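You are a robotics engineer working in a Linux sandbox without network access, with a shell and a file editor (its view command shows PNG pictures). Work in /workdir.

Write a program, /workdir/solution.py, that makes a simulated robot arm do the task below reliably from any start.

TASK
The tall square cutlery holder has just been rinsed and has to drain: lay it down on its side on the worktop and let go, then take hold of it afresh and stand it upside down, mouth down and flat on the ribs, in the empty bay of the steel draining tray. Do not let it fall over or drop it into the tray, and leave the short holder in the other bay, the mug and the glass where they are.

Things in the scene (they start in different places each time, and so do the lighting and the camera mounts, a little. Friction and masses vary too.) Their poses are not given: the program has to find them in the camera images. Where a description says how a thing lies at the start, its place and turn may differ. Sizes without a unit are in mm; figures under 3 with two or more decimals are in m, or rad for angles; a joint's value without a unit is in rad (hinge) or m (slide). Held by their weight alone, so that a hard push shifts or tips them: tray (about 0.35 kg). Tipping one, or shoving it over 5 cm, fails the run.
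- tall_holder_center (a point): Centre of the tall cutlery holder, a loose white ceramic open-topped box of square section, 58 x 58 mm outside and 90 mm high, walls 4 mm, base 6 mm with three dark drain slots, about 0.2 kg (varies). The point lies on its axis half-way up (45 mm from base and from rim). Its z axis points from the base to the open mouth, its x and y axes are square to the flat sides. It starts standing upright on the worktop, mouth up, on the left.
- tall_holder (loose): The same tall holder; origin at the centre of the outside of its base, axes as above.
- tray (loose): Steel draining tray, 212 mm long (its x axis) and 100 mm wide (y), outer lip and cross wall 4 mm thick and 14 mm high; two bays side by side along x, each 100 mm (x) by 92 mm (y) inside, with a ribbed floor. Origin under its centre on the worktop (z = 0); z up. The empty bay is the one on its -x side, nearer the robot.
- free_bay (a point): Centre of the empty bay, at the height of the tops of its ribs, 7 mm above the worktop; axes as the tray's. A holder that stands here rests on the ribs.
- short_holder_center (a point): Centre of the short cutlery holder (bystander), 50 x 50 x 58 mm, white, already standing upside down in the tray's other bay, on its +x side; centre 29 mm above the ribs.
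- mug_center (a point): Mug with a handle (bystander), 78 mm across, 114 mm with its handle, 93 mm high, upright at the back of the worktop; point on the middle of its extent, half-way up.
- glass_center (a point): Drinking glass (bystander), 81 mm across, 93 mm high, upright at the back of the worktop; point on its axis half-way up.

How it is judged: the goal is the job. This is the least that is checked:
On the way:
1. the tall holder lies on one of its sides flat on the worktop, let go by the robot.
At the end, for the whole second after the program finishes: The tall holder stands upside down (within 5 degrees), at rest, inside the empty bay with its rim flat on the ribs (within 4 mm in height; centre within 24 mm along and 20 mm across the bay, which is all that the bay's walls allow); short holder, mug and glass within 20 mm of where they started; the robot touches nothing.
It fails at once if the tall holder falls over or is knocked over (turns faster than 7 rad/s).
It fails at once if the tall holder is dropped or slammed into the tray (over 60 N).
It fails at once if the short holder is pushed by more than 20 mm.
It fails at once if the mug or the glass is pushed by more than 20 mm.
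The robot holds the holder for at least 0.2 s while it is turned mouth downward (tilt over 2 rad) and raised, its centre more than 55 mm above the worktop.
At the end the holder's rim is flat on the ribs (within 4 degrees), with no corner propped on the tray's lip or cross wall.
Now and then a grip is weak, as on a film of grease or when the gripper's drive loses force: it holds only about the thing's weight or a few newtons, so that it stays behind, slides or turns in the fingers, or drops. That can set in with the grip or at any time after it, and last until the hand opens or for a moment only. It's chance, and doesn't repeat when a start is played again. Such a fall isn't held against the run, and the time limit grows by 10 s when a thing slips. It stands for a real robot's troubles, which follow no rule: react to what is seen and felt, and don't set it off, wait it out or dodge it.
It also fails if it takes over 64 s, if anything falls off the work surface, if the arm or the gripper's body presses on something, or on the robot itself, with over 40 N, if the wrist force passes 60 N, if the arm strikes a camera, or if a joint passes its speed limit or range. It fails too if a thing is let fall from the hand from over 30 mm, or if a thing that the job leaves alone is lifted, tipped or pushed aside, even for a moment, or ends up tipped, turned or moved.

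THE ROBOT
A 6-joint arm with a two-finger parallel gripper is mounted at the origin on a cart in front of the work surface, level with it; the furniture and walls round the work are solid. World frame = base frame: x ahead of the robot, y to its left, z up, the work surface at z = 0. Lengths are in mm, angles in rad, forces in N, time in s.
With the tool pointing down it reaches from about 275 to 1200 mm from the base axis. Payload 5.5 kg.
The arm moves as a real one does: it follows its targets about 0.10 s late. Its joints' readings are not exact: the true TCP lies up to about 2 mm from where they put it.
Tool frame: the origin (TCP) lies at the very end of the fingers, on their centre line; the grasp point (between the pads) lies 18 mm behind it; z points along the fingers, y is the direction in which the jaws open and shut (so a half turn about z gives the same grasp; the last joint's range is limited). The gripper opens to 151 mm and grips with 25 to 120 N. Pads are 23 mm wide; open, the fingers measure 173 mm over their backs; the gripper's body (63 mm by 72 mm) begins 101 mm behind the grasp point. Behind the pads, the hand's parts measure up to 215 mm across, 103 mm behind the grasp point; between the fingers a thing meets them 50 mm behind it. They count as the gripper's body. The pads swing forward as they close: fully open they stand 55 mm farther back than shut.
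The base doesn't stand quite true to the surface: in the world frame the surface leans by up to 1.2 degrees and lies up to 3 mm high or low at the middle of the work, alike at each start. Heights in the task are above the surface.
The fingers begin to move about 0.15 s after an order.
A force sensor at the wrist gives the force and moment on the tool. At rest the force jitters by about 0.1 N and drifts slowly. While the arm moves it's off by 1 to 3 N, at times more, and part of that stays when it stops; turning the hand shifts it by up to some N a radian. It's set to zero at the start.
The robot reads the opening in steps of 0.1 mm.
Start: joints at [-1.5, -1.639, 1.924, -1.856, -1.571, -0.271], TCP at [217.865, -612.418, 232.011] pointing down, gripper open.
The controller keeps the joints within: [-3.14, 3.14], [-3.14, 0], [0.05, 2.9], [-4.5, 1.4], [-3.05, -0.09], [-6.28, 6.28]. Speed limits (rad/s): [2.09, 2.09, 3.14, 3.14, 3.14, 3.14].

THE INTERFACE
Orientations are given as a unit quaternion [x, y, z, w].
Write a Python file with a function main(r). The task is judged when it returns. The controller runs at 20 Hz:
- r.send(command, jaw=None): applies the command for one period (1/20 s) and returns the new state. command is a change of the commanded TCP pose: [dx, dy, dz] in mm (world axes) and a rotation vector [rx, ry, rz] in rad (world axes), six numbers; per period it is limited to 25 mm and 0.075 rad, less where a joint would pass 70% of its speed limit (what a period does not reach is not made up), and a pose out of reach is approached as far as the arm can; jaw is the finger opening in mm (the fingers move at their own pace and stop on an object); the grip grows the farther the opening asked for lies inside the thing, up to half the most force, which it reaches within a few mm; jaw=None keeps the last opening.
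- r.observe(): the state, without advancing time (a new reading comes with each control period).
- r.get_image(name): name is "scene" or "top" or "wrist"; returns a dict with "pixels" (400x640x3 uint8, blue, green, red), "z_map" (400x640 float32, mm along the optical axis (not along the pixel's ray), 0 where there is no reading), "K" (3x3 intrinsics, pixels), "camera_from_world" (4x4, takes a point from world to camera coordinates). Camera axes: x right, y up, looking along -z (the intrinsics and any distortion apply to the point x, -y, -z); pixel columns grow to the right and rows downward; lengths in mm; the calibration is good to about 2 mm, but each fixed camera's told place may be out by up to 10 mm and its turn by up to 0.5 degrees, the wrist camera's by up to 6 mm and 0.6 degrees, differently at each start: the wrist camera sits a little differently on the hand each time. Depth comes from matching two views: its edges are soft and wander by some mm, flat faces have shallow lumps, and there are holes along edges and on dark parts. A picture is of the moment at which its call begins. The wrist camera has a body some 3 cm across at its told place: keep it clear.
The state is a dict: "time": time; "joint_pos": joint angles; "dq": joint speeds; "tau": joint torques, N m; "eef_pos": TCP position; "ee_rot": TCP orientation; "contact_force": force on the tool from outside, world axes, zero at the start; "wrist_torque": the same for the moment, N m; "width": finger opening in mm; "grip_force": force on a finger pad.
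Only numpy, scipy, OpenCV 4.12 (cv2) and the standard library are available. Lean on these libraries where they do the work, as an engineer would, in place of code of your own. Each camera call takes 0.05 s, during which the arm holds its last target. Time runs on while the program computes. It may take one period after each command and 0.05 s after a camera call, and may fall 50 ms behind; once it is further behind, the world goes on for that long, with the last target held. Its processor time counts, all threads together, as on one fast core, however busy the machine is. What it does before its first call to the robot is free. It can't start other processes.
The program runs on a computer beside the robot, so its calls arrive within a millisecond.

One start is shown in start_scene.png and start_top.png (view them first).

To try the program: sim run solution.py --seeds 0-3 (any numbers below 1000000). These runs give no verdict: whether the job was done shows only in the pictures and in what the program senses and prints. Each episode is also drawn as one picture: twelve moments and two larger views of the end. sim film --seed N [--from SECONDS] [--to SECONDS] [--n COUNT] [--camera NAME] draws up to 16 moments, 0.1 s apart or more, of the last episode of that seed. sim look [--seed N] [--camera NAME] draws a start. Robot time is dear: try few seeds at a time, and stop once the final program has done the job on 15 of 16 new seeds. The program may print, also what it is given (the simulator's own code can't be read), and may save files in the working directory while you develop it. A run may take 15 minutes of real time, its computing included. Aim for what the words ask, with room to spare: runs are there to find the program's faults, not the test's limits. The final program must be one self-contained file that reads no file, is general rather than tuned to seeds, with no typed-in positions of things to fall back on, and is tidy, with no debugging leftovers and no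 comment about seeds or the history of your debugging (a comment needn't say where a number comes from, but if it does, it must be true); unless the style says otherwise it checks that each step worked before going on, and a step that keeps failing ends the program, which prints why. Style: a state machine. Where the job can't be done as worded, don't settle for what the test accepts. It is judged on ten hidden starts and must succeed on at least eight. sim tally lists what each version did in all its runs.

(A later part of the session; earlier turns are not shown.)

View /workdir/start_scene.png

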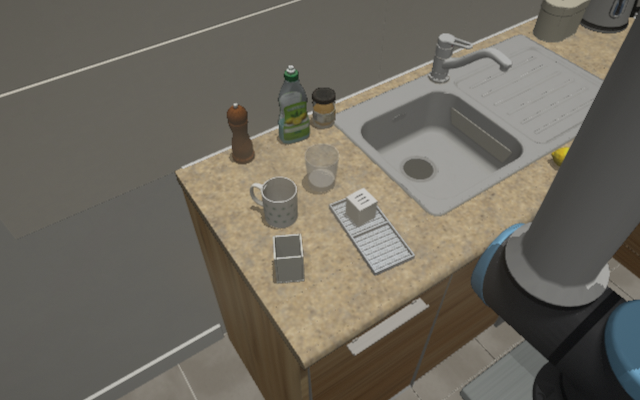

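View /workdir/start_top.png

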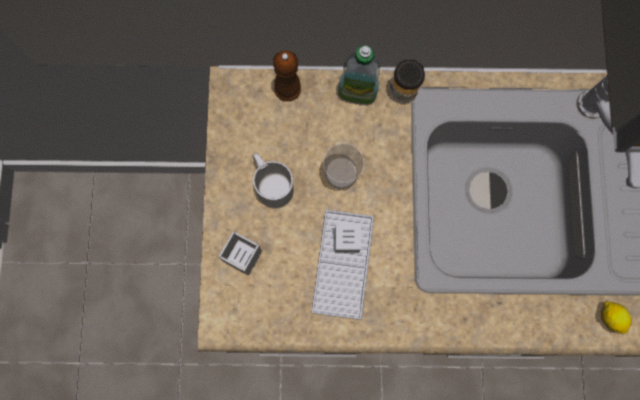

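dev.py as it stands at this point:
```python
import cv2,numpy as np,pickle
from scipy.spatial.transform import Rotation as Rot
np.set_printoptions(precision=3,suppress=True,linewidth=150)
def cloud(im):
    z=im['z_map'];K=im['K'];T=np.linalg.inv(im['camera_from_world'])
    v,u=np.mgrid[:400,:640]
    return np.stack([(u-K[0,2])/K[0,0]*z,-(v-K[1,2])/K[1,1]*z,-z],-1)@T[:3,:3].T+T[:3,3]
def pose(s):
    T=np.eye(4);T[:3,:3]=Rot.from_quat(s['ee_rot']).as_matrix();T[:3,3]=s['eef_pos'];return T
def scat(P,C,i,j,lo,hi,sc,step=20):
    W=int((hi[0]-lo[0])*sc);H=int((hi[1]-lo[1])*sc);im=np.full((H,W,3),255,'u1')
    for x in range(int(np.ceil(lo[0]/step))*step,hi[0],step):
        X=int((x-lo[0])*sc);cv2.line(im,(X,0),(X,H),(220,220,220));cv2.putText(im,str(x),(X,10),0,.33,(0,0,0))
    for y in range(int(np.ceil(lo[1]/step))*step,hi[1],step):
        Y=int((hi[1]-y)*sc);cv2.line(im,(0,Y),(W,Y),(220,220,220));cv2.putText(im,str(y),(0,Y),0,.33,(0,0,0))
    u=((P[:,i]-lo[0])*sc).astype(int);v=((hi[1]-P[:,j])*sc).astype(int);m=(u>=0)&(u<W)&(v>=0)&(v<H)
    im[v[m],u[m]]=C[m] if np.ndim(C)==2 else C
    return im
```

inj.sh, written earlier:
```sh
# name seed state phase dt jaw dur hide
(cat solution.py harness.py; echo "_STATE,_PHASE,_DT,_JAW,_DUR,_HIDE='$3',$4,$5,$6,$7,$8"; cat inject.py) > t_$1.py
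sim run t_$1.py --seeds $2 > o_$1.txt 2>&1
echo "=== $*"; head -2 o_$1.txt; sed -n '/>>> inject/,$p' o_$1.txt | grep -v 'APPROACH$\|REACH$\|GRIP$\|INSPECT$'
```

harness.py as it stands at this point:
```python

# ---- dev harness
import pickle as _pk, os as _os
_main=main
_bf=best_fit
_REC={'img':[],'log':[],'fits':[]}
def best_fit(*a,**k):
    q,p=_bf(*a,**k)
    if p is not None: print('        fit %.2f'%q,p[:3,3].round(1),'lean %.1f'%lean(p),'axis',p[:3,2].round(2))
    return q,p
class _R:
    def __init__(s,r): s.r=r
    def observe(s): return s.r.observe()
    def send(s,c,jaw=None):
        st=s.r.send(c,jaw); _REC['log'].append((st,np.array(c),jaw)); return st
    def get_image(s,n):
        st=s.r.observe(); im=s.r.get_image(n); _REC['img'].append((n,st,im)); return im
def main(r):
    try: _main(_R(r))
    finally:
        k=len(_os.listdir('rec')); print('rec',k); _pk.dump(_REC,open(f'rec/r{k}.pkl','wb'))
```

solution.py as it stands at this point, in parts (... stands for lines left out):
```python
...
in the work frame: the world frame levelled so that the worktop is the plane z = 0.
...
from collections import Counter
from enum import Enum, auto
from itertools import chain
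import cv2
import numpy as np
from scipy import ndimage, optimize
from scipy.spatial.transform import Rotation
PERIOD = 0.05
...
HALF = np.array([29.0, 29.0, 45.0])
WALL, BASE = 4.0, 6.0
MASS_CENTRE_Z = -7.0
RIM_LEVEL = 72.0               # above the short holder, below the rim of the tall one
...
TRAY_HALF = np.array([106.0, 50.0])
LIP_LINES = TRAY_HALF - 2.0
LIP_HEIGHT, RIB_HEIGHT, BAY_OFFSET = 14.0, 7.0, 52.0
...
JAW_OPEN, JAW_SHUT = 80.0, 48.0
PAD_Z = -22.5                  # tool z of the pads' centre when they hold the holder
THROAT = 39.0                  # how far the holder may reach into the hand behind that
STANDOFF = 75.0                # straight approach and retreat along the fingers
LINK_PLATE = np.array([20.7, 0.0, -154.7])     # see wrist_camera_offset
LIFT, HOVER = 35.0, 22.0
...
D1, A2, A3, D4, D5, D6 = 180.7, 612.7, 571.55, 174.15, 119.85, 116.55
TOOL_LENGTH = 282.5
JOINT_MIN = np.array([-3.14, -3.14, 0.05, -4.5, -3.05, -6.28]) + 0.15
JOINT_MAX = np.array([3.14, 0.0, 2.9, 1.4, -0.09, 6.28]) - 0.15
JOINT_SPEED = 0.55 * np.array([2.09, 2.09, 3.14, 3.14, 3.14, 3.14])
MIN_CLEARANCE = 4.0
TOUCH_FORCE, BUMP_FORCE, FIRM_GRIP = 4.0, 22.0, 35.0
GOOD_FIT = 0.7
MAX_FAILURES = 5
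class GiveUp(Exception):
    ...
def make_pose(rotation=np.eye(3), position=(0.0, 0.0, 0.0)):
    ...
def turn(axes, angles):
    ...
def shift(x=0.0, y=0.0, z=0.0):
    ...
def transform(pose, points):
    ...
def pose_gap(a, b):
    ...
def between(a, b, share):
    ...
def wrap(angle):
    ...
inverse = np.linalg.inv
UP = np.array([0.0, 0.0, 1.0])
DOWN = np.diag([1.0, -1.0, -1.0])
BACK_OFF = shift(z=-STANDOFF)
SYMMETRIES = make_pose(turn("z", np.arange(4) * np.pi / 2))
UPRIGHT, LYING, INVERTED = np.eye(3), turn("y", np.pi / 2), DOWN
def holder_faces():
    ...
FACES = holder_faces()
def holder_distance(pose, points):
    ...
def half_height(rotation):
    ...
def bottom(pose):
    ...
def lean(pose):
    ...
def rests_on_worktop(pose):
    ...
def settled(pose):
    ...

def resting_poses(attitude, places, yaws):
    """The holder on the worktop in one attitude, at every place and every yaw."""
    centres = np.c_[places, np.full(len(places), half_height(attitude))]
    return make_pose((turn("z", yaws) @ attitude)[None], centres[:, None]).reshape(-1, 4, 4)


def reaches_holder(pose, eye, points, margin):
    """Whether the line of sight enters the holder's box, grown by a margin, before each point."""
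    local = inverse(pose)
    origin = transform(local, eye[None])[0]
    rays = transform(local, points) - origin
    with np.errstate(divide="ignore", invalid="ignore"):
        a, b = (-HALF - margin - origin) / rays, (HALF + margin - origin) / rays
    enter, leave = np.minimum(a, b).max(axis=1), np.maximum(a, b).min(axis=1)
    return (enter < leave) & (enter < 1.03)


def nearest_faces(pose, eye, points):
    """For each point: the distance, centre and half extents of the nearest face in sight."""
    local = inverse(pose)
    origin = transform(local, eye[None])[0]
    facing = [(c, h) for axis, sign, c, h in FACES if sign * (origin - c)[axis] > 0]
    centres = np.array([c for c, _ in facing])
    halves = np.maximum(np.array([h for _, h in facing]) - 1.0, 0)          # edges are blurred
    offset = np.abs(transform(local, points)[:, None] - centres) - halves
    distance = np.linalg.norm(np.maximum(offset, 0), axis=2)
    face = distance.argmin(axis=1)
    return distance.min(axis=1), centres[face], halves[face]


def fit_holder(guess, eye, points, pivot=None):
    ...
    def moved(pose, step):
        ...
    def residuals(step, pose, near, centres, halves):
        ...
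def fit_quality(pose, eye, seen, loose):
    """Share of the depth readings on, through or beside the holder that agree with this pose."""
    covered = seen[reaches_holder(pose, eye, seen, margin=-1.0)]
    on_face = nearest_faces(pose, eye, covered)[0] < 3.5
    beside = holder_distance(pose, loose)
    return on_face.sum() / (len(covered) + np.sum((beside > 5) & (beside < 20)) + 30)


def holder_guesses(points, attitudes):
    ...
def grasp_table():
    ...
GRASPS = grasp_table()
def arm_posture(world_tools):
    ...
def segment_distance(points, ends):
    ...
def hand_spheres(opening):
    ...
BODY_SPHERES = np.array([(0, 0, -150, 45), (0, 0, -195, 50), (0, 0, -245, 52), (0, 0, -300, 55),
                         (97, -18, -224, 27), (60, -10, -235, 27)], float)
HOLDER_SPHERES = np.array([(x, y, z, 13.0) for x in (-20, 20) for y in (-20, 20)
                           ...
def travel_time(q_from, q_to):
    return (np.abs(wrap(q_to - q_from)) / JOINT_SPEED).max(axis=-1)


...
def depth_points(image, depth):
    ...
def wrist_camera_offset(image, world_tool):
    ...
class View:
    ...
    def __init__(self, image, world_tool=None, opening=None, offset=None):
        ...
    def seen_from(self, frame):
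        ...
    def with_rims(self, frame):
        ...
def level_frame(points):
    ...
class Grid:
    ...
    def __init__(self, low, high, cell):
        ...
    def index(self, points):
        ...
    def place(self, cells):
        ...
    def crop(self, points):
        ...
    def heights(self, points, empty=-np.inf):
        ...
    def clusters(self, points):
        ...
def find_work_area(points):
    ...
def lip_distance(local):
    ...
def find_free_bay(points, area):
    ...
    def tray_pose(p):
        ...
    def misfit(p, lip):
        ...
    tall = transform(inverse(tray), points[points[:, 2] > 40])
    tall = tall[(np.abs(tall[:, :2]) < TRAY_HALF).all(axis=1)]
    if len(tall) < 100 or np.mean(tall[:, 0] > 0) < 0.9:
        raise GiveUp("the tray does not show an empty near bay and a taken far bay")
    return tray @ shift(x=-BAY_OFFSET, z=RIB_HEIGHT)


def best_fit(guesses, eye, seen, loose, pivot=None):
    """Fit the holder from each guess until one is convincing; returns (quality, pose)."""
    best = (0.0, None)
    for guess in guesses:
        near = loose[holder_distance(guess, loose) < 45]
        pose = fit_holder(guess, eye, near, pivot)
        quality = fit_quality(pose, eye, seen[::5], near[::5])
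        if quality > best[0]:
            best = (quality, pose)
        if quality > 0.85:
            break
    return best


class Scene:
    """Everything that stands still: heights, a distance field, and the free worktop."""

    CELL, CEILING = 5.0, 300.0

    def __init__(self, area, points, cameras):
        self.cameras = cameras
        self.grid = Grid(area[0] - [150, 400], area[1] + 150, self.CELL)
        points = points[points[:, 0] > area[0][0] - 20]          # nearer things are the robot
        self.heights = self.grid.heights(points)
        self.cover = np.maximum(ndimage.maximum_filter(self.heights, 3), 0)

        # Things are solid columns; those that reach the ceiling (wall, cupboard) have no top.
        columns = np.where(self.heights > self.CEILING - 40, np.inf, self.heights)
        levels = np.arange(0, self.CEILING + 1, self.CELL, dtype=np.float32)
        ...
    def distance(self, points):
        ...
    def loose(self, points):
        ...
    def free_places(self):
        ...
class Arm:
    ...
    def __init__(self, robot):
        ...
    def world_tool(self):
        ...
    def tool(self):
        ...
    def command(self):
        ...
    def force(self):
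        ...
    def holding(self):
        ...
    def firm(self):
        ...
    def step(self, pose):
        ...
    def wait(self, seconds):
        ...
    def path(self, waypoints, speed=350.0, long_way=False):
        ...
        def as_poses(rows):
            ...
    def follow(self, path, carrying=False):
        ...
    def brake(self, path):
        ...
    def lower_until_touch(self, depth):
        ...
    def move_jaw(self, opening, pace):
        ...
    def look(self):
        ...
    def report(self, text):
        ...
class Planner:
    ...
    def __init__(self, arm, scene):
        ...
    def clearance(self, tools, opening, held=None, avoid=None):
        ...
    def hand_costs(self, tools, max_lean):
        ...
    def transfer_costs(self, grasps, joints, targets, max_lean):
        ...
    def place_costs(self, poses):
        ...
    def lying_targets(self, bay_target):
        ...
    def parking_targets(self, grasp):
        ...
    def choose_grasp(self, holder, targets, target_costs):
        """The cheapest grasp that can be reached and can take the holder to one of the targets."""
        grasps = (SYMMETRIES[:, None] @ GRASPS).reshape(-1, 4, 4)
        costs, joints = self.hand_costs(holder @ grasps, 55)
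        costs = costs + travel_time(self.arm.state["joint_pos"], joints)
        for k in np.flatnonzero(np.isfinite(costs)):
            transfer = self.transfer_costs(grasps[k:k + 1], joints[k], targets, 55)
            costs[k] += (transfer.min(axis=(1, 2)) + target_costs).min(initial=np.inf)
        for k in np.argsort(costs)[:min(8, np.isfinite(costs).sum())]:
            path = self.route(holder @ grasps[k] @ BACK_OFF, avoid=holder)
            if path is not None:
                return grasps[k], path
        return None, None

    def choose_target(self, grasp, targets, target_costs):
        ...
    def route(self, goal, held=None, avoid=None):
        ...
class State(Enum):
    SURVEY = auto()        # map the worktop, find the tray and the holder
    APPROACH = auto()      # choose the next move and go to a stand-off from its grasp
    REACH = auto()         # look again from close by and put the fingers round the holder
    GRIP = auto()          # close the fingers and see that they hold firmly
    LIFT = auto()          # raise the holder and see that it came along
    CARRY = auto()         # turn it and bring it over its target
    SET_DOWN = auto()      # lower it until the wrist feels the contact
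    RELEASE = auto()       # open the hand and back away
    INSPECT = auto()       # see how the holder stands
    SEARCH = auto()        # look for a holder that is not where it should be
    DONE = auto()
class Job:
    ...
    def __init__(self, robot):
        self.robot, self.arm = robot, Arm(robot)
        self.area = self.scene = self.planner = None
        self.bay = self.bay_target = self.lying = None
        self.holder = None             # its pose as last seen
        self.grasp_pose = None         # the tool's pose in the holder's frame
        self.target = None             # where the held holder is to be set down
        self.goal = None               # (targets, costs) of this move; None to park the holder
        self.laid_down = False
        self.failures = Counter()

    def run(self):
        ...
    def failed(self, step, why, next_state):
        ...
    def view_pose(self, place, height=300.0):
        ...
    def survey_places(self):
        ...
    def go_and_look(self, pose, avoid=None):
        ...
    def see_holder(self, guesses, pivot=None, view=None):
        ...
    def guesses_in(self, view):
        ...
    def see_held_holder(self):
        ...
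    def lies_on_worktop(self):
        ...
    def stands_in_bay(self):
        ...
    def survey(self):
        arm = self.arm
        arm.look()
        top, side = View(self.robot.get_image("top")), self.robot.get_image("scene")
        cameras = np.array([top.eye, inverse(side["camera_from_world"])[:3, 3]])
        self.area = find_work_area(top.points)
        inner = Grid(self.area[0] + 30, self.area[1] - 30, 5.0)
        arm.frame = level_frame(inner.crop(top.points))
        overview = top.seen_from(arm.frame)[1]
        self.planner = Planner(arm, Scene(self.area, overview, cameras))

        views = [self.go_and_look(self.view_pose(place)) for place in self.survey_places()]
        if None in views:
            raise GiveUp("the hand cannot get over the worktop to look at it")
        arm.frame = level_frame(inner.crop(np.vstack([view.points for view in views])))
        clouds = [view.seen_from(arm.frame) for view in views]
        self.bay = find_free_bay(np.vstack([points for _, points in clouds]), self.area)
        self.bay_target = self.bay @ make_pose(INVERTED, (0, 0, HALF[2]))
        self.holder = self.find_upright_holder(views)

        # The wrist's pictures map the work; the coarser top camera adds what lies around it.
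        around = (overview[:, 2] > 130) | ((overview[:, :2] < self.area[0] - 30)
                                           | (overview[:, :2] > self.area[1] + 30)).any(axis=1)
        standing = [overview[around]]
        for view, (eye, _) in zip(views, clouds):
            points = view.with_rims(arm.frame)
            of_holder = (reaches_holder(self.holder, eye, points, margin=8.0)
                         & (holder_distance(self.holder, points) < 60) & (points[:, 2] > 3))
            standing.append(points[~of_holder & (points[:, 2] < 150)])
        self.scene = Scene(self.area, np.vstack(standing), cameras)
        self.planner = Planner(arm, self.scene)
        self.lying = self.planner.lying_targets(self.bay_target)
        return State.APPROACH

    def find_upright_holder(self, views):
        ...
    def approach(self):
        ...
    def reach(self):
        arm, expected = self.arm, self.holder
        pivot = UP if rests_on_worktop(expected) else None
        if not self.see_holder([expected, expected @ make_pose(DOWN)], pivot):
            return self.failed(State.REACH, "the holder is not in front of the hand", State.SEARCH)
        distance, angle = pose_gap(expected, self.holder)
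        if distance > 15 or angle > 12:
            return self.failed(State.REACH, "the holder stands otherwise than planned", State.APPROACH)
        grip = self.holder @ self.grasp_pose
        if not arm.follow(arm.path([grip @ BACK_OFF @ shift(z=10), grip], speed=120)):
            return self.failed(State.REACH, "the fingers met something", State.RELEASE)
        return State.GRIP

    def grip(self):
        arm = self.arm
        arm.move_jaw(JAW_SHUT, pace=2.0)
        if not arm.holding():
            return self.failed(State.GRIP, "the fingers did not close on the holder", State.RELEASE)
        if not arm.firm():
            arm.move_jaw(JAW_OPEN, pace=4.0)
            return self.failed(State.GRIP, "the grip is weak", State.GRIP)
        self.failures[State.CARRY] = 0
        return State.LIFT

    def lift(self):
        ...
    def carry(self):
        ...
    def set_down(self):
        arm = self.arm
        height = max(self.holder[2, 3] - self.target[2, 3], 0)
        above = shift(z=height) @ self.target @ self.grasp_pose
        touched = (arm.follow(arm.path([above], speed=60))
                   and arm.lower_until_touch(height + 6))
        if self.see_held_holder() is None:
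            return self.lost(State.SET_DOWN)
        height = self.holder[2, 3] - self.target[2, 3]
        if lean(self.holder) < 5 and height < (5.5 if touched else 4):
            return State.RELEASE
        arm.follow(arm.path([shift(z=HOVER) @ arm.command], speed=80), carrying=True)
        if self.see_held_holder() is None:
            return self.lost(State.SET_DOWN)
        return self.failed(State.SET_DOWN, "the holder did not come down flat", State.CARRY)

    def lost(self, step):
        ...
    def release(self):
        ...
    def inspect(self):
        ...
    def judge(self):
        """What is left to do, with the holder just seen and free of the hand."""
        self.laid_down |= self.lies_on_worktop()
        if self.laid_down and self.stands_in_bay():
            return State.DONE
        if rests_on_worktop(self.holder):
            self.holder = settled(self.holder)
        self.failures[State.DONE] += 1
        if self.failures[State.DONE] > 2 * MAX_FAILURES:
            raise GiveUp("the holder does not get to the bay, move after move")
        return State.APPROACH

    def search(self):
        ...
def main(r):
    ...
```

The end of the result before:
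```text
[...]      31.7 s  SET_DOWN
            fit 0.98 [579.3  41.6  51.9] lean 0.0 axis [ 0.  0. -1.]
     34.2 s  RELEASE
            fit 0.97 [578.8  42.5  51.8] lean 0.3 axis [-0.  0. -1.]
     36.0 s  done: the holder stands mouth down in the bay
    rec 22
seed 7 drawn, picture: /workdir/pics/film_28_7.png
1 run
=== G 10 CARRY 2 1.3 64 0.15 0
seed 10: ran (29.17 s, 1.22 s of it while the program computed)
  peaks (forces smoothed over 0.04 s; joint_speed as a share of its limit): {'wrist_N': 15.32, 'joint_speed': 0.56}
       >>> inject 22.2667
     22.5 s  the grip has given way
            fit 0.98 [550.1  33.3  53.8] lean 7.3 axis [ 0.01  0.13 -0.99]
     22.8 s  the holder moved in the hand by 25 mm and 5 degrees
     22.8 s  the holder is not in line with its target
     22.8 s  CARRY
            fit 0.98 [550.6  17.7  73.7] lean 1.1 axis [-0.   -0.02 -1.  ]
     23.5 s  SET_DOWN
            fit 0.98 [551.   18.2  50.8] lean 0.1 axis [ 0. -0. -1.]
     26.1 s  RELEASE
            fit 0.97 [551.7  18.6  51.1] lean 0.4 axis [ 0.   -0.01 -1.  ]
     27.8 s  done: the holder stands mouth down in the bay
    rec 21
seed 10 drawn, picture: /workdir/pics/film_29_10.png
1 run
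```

```bash
cd /workdir; python3 - <<'E'
s=open('solution.py').read()
def rep(a,b):
    global s
    assert s.count(a)==1,a
    s=s.replace(a,b)
rep('''        self.laid_down = False
''','''        self.placed = False            # the last grip ended with a set-down, not with a slip
        self.laid_down = False         # it has been placed on its side and let go
''')
rep('''        self.failures[State.CARRY] = 0
''','''        self.placed, self.failures[State.CARRY] = False, 0
''')
rep('''(5.5 if touched else 4):
''','''(5.5 if touched else 4):
            self.placed = True
''')
rep("self.laid_down |= self.lies_on_worktop()","self.laid_down |= self.placed and self.lies_on_worktop()")
open('solution.py','w').write(s)
E
cat >> inject.py <<'E'
_insp=Job.inspect
def _in(s):
    if _DUR==0.16 and 'said' in _J and 'srch' not in _J: _J['srch']=1; return State.SEARCH
    return _insp(s)
Job.inspect=_in
E
bash inj.sh H 11 CARRY 2 1.1 64 0.16 0 >b.txt & sleep 7; bash inj.sh I 12 CARRY 2 0.3 57.97 99 0 > e.txt & sleep 7; bash inj.sh J 13 SET_DOWN 1 0.3 57.97 99 0 > f.txt &  sleep 7; bash inj.sh K 14 CARRY 1 0.75 64 0.16 0 > g.txt; wait; cat b.txt e.txt f.txt g.txt
```

```text
=== H 11 CARRY 2 1.1 64 0.16 0
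seed 11: ran (43.72 s, 0.97 s of it while the program computed)
  peaks (forces smoothed over 0.04 s; joint_speed as a share of its limit): {'wrist_N': 13.98, 'joint_speed': 0.54}
       >>> inject 24.8583
     25.1 s  the grip has given way
            fit 0.98 [568.2  93.4  65.3] lean 44.3 axis [-0.28  0.66 -0.7 ]
     25.4 s  the holder moved in the hand by 21 mm and 26 degrees
     25.4 s  the holder is not in line with its target
     25.4 s  CARRY
     25.4 s  parking the holder to take a new grip
            fit 0.98 [452.4 163.3  49.9] lean 1.8 axis [-0.5   0.87 -0.03]
     26.6 s  SET_DOWN
            fit 0.98 [452.4 164.3  29. ] lean 0.5 axis [-0.5   0.87  0.01]
     29.1 s  RELEASE
     30.8 s  SEARCH
            fit 0.94 [449.4 164.3  27.8] lean 0.7 axis [-0.47  0.88 -0.  ]
            fit 0.97 [449.6 162.2  29. ] lean 0.0 axis [-0.48  0.88 -0.  ]
     35.2 s  LIFT
            fit 0.98 [449.4 162.5  62. ] lean 0.1 axis [-0.48  0.88 -0.  ]
     36.1 s  CARRY
            fit 0.98 [604.   69.   73.6] lean 0.1 axis [-0.  0. -1.]
     38.1 s  SET_DOWN
            fit 0.98 [604.5  68.9  51.8] lean 0.2 axis [ 0. -0. -1.]
     40.6 s  RELEASE
            fit 0.97 [603.3  69.3  52.2] lean 0.4 axis [-0.   -0.01 -1.  ]
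     42.3 s  done: the holder stands mouth down in the bay
    rec 24
seed 11 drawn, picture: /workdir/pics/film_30_11.png
1 run
=== I 12 CARRY 2 0.3 57.97 99 0
seed 12: ran (45.65 s, 1.45 s of it while the program computed)
  peaks (forces smoothed over 0.04 s; joint_speed as a share of its limit): {'wrist_N': 11.89, 'joint_speed': 0.53}
       >>> inject 22.325
     22.5 s  the grip has given way
            fit 0.98 [552.8 223.9  91.2] lean 14.7 axis [ 0.22 -0.94 -0.25]
     22.8 s  the holder is not in line with its target
     22.8 s  CARRY
     22.8 s  parking the holder to take a new grip
            fit 0.98 [558.5 255.5  66.3] lean 0.2 axis [-0. -0. -1.]
     24.8 s  SET_DOWN
            fit 0.98 [559.  255.5  43.7] lean 0.4 axis [-0.01 -0.   -1.  ]
     27.5 s  RELEASE
            fit 0.97 [558.4 255.7  43.6] lean 0.9 axis [-0.02  0.   -1.  ]
            fit 0.97 [558.5 255.   45. ] lean 0.0 axis [-0.  0. -1.]
     33.1 s  the grip is weak
     34.2 s  LIFT
            fit 0.98 [559.  255.4  78.8] lean 0.3 axis [-0. -0. -1.]
     35.1 s  CARRY
            fit 0.98 [529.8  80.5  73.7] lean 0.1 axis [-0.  0. -1.]
     39.9 s  SET_DOWN
            fit 0.98 [530.5  80.3  51.5] lean 0.2 axis [-0.  0. -1.]
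     42.5 s  RELEASE
            fit 0.97 [530.1  80.8  51.5] lean 0.4 axis [-0.01  0.   -1.  ]
     44.2 s  done: the holder stands mouth down in the bay
    rec 23
seed 12 drawn, picture: /workdir/pics/film_31_12.png
1 run
=== J 13 SET_DOWN 1 0.3 57.97 99 0
seed 13: ran (39.57 s, 1.57 s of it while the program computed)
  peaks (forces smoothed over 0.04 s; joint_speed as a share of its limit): {'wrist_N': 18.76, 'joint_speed': 0.56}
       >>> inject 11.8583
            fit 0.99 [535.3 229.5  43.4] lean 18.0 axis [0.48 0.82 0.31]
     12.3 s  the holder moved in the hand by 2 mm and 18 degrees
            fit 0.98 [539.5 236.9  54.2] lean 40.9 axis [0.38 0.65 0.65]
     13.1 s  the holder moved in the hand by 8 mm and 23 degrees
     13.1 s  the holder did not come down flat
     13.1 s  CARRY
     13.1 s  parking the holder to take a new grip
            fit 0.97 [542.3 241.9  49.4] lean 0.6 axis [0.01 0.01 1.  ]
     14.5 s  the holder moved in the hand by 25 mm and 1 degrees
     14.5 s  the holder has slid down
     14.5 s  RELEASE
            fit 0.96 [541.3 242.   45.6] lean 0.2 axis [-0.  0.  1.]
            fit 0.97 [541.7 242.6  45. ] lean 0.0 axis [-0. -0.  1.]
     19.8 s  LIFT
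            fit 0.99 [541.9 243.1  79.6] lean 0.0 axis [0. 0. 1.]
     20.7 s  CARRY
            fit 0.98 [533.2 226.4  50.4] lean 0.2 axis [0.5  0.87 0.  ]
     22.5 s  SET_DOWN
            fit 0.98 [533.3 226.2  30.9] lean 0.0 axis [ 0.5   0.87 -0.  ]
     24.9 s  RELEASE
            fit 0.97 [533.1 226.6  31.4] lean 0.3 axis [0.49 0.87 0.  ]
            fit 0.97 [531.5 227.4  29. ] lean 0.0 axis [ 0.5   0.87 -0.  ]
     30.8 s  LIFT
            fit 0.98 [531.6 227.8  63.1] lean 0.1 axis [0.5  0.87 0.  ]
     31.7 s  CARRY
            fit 0.98 [516.9  41.6  73.7] lean 0.0 axis [ 0.  0. -1.]
     33.9 s  SET_DOWN
            fit 0.98 [517.1  41.5  52.8] lean 0.1 axis [ 0. -0. -1.]
     36.4 s  RELEASE
            fit 0.97 [517.2  42.4  53.2] lean 0.4 axis [ 0.    0.01 -1.  ]
     38.1 s  done: the holder stands mouth down in the bay
    rec 26
seed 13 drawn, picture: /workdir/pics/film_32_13.png
1 run
=== K 14 CARRY 1 0.75 64 0.16 0
seed 14: ran (34.69 s, 1.79 s of it while the program computed)
  peaks (forces smoothed over 0.04 s; joint_speed as a share of its limit): {'wrist_N': 14.55, 'joint_speed': 0.55}
       >>> inject 10.1167
     10.3 s  the grip has given way
            fit 0.98 [490.2 230.4  48.3] lean 34.0 axis [-0.22  0.8   0.56]
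     10.6 s  the holder moved in the hand by 14 mm and 3 degrees
     10.6 s  the holder is not in line with its target
     10.6 s  CARRY
            fit 0.98 [523.3 234.   50.4] lean 0.4 axis [-0.26  0.97  0.01]
     11.6 s  SET_DOWN
            fit 0.98 [524.1 233.9  28.8] lean 0.1 axis [-0.26  0.97 -0.  ]
     14.2 s  RELEASE
     15.9 s  SEARCH
            fit 0.93 [527.  231.8  29.1] lean 0.3 axis [ 0.25 -0.97 -0.01]
            fit 0.93 [522.1 232.9  29. ] lean 0.0 axis [ 0.24 -0.97  0.  ]
     22.9 s  the grip is weak
     23.9 s  LIFT
            fit 0.83 [521.9 233.4  63. ] lean 0.0 axis [ 0.24 -0.97 -0.  ]
     24.8 s  CARRY
            fit 0.83 [546.8  36.5  73.4] lean 0.3 axis [-0.  0. -1.]
     28.5 s  SET_DOWN
            fit 0.83 [547.4  36.4  49.7] lean 0.1 axis [ 0. -0. -1.]
     31.4 s  RELEASE
            fit 0.92 [548.5  36.9  49.3] lean 0.4 axis [ 0.01 -0.   -1.  ]
     33.3 s  done: the holder stands mouth down in the bay
    rec 25
seed 14 drawn, picture: /workdir/pics/film_33_14.png
1 run
```

View /workdir/pics/film_33_14.png

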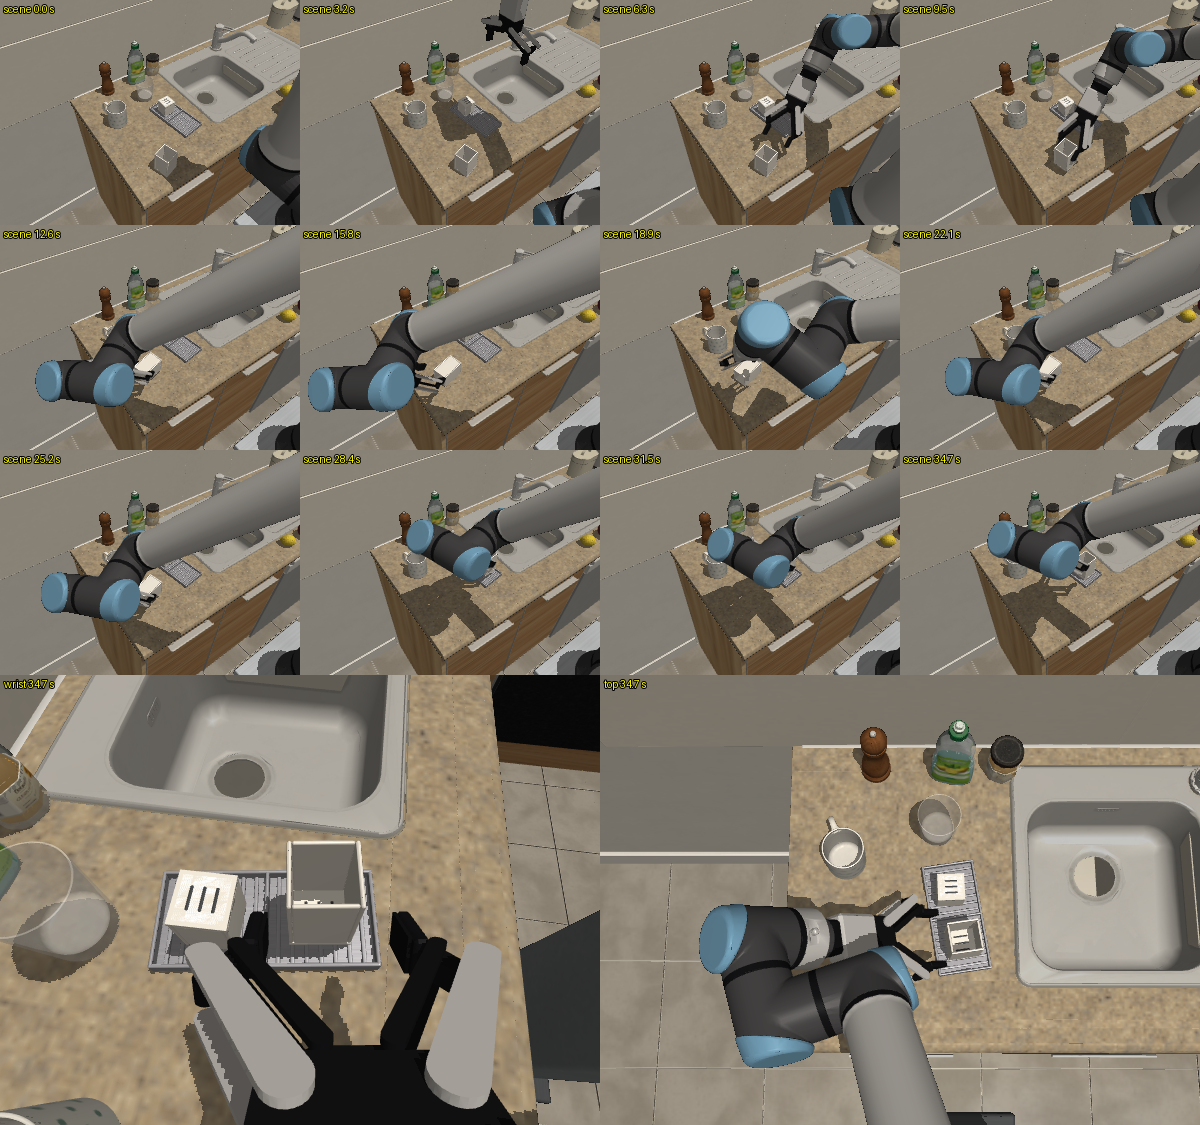

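```bash
cd /workdir; python3 - <<'E'
s=open('solution.py').read()
def rep(a,b):
    global s
    assert s.count(a)==1,a
    s=s.replace(a,b)
a=s.index("def reaches_holder");b=s.index("def nearest_faces")
s=s[:a]+'''def sight_lines(pose, eye, points, margin):
    """Where the lines of sight to points meet the holder's box, grown by a margin.

    Returns whether each enters the box before it ends, how deep the point then lies behind
    the side it entered by, and whether that side is the mouth.
    """
    local = inverse(pose)
    origin = transform(local, eye[None])[0]
    rays = transform(local, points) - origin
    with np.errstate(divide="ignore", invalid="ignore"):
        a, b = (-HALF - margin - origin) / rays, (HALF + margin - origin) / rays
    entries = np.minimum(a, b)
    enter, axis = entries.max(axis=1), entries.argmax(axis=1)
    enters = (enter < np.maximum(a, b).min(axis=1)) & (enter < 1.03)
    depth = (1 - enter) * np.abs(rays[np.arange(len(rays)), axis])
    return enters, depth, (axis == 2) & (origin[2] > 0)


'''+s[b:]
rep('''    covered = seen[reaches_holder(pose, eye, seen, margin=-1.0)]
    on_face = nearest_faces(pose, eye, covered)[0] < 3.5
    beside = holder_distance(pose, loose)
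    return on_face.sum() / (len(covered) + np.sum((beside > 5) & (beside < 20)) + 30)
''','''    enters, depth, by_mouth = sight_lines(pose, eye, seen, margin=-1.0)
    agree = (nearest_faces(pose, eye, seen[enters])[0] < 3.5) & (by_mouth | (depth < 3))[enters]
    beside = holder_distance(pose, loose)
    return agree.sum() / (enters.sum() + np.sum((beside > 5) & (beside < 20)) + 30)
''')
rep("reaches_holder(self.holder, eye, points, margin=8.0)","sight_lines(self.holder, eye, points, margin=8.0)[0]")
a=s.index("def best_fit");b=s.index("class Scene")
s=s[:a]+'''def best_fit(guesses, eye, seen, loose, pivot=None):
    """Fit the holder from each guess until one is convincing; returns (quality, pose).

    The outline is the same end for end, so each fit is also tried with its ends swapped.
    """
    def fitted(guess):
        near = loose[holder_distance(guess, loose) < 45]
        pose = fit_holder(guess, eye, near, pivot)
        return fit_quality(pose, eye, seen[::5], near[::5]), pose

    best = (0.0, None)
    for guess in guesses:
        fit = fitted(guess)
        if 0.3 < fit[0] < 0.95:
            swapped = fitted(fit[1] @ make_pose(DOWN))
            fit = swapped if swapped[0] > fit[0] + 0.03 else fit
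        if fit[0] > best[0]:
            best = fit
        if best[0] > 0.85:
            break
    return best


'''+s[b:]
rep("[expected, expected @ make_pose(DOWN)], pivot","[expected], pivot")
rep('''    return (np.abs(wrap(q_to - q_from)) / JOINT_SPEED).max(axis=-1)
''','''    """Seconds between two postures; the last joint goes the long way round if it has to."""
    change = wrap(q_to - q_from)
    blocked = np.abs((q_from + change)[..., 5]) > JOINT_MAX[5]
    change[..., 5] = np.abs(change[..., 5]) - 2 * np.pi * blocked
    return (np.abs(change) / JOINT_SPEED).max(axis=-1)
''')
rep('''        costs = costs + travel_time(self.arm.state["joint_pos"], joints)
''','''        now = self.arm.state["joint_pos"]
        costs, joints = costs + travel_time(now, joints), now + wrap(joints - now)
''')
open('solution.py','w').write(s)
E
cat > off4.py <<'E'
from dev import *
import solution as S, sys, time
for k in map(int,sys.argv[1:]):
    R=pickle.load(open(f'rec/r{k}.pkl','rb'));I=R['img']
    class Fk:
        def observe(s): return I[0][1]
        def get_image(s,n): return [im for m,_,im in I if m==n][0]
    j=S.Job(Fk());off=S.wrist_camera_offset(I[0][2],pose(I[0][1]))
    vs=[S.View(im,pose(s),s['width'],off) for n,s,im in I[3:]]
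    j.go_and_look=lambda p,it=iter(vs):next(it)
    j.survey();print('rec',k,j.holder[:3,2:].T)
    for v,(n,s,im) in zip(vs,I[3:]):
        e,P=v.seen_from(j.arm.frame);L=j.scene.loose(P);t=time.process_time()
        q,p=S.best_fit(j.guesses_in(v),e,P,L);t=time.process_time()-t
        if p is None: print('  %.1f none'%s['time']);continue
        f=p@S.make_pose(S.DOWN);N=L[S.holder_distance(p,L)<45]
        print('  %.1f w%.0f q %.2f flipped %.2f'%(s['time'],s['width'],q,S.fit_quality(S.fit_holder(f,e,N),e,P[::5],N[::5])),p[:3,3].round(),p[:3,2].round(2),'cpu %.2f'%t)
E
OMP_NUM_THREADS=1 OPENBLAS_NUM_THREADS=1 python3 off4.py 25 24 22 1
```

```text
rec 25 [[  0.      0.      1.   ]
 [426.545 223.024  45.   ]]
  3.2 w151 q 0.87 flipped 0.47 [426. 223.  46.] [-0.01 -0.01  1.  ] cpu 0.34
  4.5 w151 q 0.92 flipped 0.32 [427. 223.  46.] [-0.01  0.02  1.  ] cpu 0.22
  6.2 w80 q 0.97 flipped 0.87 [424. 224.  45.] [0.05 0.01 1.  ] cpu 0.05
  9.4 none
  10.6 w57 q 0.76 flipped 0.29 [486. 250.  43.] [-0.12  0.52 -0.85] cpu 0.34
  11.6 w57 q 0.98 flipped 0.91 [524. 234.  50.] [-0.25  0.97  0.01] cpu 0.12
  14.2 w57 q 0.98 flipped 0.91 [524. 234.  29.] [-0.25  0.97 -0.  ] cpu 0.11
  17.1 w80 q 0.93 flipped 0.94 [527. 232.  29.] [ 0.25 -0.97 -0.01] cpu 0.13
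  20.0 w80 q 0.97 flipped 0.49 [522. 235.  28.] [-0.24  0.97 -0.  ] cpu 0.12
  24.8 w57 q 0.64 flipped 0.18 [731. 240.  41.] [ 0.05 -0.1  -0.99] cpu 0.31
  28.5 w57 q 0.98 flipped 0.32 [547.  36.  75.] [ 0.   -0.01  1.  ] cpu 0.06
  31.4 w57 q 0.98 flipped 0.33 [548.  36.  51.] [-0.01 -0.    1.  ] cpu 0.07
  33.3 w80 q 0.97 flipped 0.49 [548.  37.  52.] [-0.02  0.    1.  ] cpu 0.07
rec 24 [[  0.      0.      1.   ]
 [482.383 190.912  45.   ]]
  2.8 w151 q 0.90 flipped 0.51 [483. 191.  45.] [0.01 0.02 1.  ] cpu 0.44
  4.1 w151 q 0.91 flipped 0.18 [483. 191.  45.] [-0.02  0.01  1.  ] cpu 0.27
  6.0 w80 q 0.97 flipped 0.80 [484. 189.  46.] [0.   0.01 1.  ] cpu 0.54
  12.6 w57 q 0.58 flipped 0.16 [560. 284.  47.] [-0.21 -0.09 -0.97] cpu 0.38
  14.5 w57 q 0.95 flipped 0.98 [452. 163.  50.] [ 0.87 -0.5  -0.  ] cpu 0.08
  17.2 w57 q 0.95 flipped 0.99 [453. 163.  27.] [ 0.85 -0.52  0.01] cpu 0.05
  18.9 w80 q 0.97 flipped 0.88 [451. 163.  27.] [-0.88  0.48 -0.01] cpu 0.09
  20.6 w80 q 0.97 flipped 0.60 [452. 162.  28.] [-0.87  0.49 -0.  ] cpu 0.09
  23.7 w57 q 0.33 flipped 0.27 [445. 166. 116.] [ 0.78 -0.62  0.01] cpu 0.13
  25.4 w57 q 0.98 flipped 0.74 [566.  92.  65.] [-0.24  0.67 -0.7 ] cpu 0.10
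  26.6 w57 q 0.98 flipped 0.73 [451. 163.  50.] [-0.46  0.88 -0.04] cpu 0.13
  29.1 w57 q 0.98 flipped 0.74 [451. 164.  29.] [-0.47  0.88 -0.  ] cpu 0.10
  31.7 w80 q 0.94 flipped 0.84 [449. 164.  28.] [-0.47  0.88 -0.  ] cpu 0.09
  33.0 w80 q 0.97 flipped 0.60 [450. 162.  28.] [-0.48  0.88 -0.  ] cpu 0.11
  36.1 w57 q 0.75 flipped 0.61 [456. 148.  46.] [ 0.  0. -1.] cpu 0.43
  38.1 w57 q 0.98 flipped 0.51 [602.  69.  74.] [-0. -0. -1.] cpu 0.12
  40.6 w57 q 0.98 flipped 0.51 [603.  69.  52.] [-0. -0. -1.] cpu 0.11
  42.3 w80 q 0.97 flipped 0.59 [603.  69.  52.] [ 0.   -0.01 -1.  ] cpu 0.11
rec 22 [[  0.      0.      1.   ]
 [515.314 233.903  45.   ]]
  3.2 w151 q 0.89 flipped 0.55 [514. 234.  45.] [-0.01  0.01  1.  ] cpu 0.46
  4.4 w151 q 0.92 flipped 0.23 [515. 234.  45.] [-0.01  0.02  1.  ] cpu 0.29
  6.6 w80 q 0.97 flipped 0.79 [515. 233.  46.] [ 0.02 -0.01  1.  ] cpu 0.06
  11.5 w57 q 0.53 flipped 0.11 [680. 245.  47.] [-0.01 -0.01 -1.  ] cpu 0.31
  13.3 w57 q 0.98 flipped 0.94 [500. 226.  51.] [0.24 0.97 0.  ] cpu 0.12
  15.9 w57 q 0.99 flipped 0.94 [502. 225.  28.] [0.26 0.97 0.  ] cpu 0.12
  17.6 w80 q 0.97 flipped 0.87 [502. 226.  28.] [0.25 0.97 0.  ] cpu 0.15
  19.5 w80 q 0.97 flipped 0.40 [502. 226.  29.] [0.25 0.97 0.01] cpu 0.14
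  22.7 w57 q 0.70 flipped 0.68 [498. 210.  53.] [ 0.04 -0.01  1.  ] cpu 0.44
  25.7 w80 q 0.97 flipped 0.79 [551. 143.  36.] [-0.2   0.97 -0.14] cpu 0.09
  26.8 w80 q 0.97 flipped 0.61 [553. 143.  37.] [-0.19  0.97 -0.13] cpu 0.10
  29.9 w57 q 0.75 flipped 0.61 [555. 125.  58.] [-0.02 -0.15 -0.99] cpu 0.60
  31.7 w57 q 0.98 flipped 0.51 [579.  42.  74.] [-0.    0.01 -1.  ] cpu 0.10
  34.2 w57 q 0.98 flipped 0.52 [579.  42.  52.] [-0.  0. -1.] cpu 0.11
  36.0 w80 q 0.97 flipped 0.61 [579.  42.  52.] [-0.  0. -1.] cpu 0.09
rec 1 [[  0.      0.      1.   ]
 [593.307 246.87   45.   ]]
  2.9 w151 q 0.86 flipped 0.74 [593. 247.  43.] [-0.01  0.    1.  ] cpu 0.52
  4.2 w151 q 0.91 flipped 0.25 [593. 247.  45.] [-0.01  0.02  1.  ] cpu 0.29
  6.0 w80 q 0.97 flipped 0.48 [592. 248.  45.] [ 0.   -0.01  1.  ] cpu 0.34
  9.2 none
  11.1 w57 q 0.98 flipped 0.35 [473. 247.  52.] [ 0.87 -0.5  -0.  ] cpu 0.07
  12.6 w57 q 0.98 flipped 0.35 [473. 247.  28.] [ 0.87 -0.49 -0.01] cpu 0.05
  14.2 w80 q 0.97 flipped 0.48 [474. 247.  29.] [ 0.86 -0.51 -0.01] cpu 0.05
  16.1 w80 q 0.98 flipped 0.81 [472. 247.  28.] [ 0.87 -0.5   0.  ] cpu 0.06
  19.3 w57 q 0.68 flipped 0.21 [465. 252.  46.] [-0.01 -0.   -1.  ] cpu 0.17
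  21.4 none
  22.9 w57 q 0.98 flipped 0.82 [550.  48.  51.] [-0.    0.01 -1.  ] cpu 0.11
  23.9 none
  24.6 none
  26.1 w57 q 0.98 flipped 0.82 [550.  49.  51.] [-0.01  0.   -1.  ] cpu 0.11
  27.1 none
  27.7 none
  29.2 w57 q 0.98 flipped 0.81 [550.  50.  51.] [-0.  0. -1.] cpu 0.15
  30.2 none
  31.5 w57 q 0.99 flipped 0.86 [508. 212.  68.] [-0.  0. -1.] cpu 0.11
  33.0 w57 q 0.99 flipped 0.85 [508. 212.  44.] [-0.  0. -1.] cpu 0.13
  34.7 w80 q 0.98 flipped 0.80 [509. 212.  45.] [-0.  0. -1.] cpu 0.12
  35.6 w80 q 0.97 flipped 0.62 [508. 212.  44.] [ 0. -0. -1.] cpu 0.12
  38.8 none
  40.0 none
  41.6 w57 q 0.98 flipped 0.64 [550.  48.  51.] [-0.  0. -1.] cpu 0.13
  43.4 w80 q 0.98 flipped 0.60 [550.  49.  51.] [-0.  0. -1.] cpu 0.13
```

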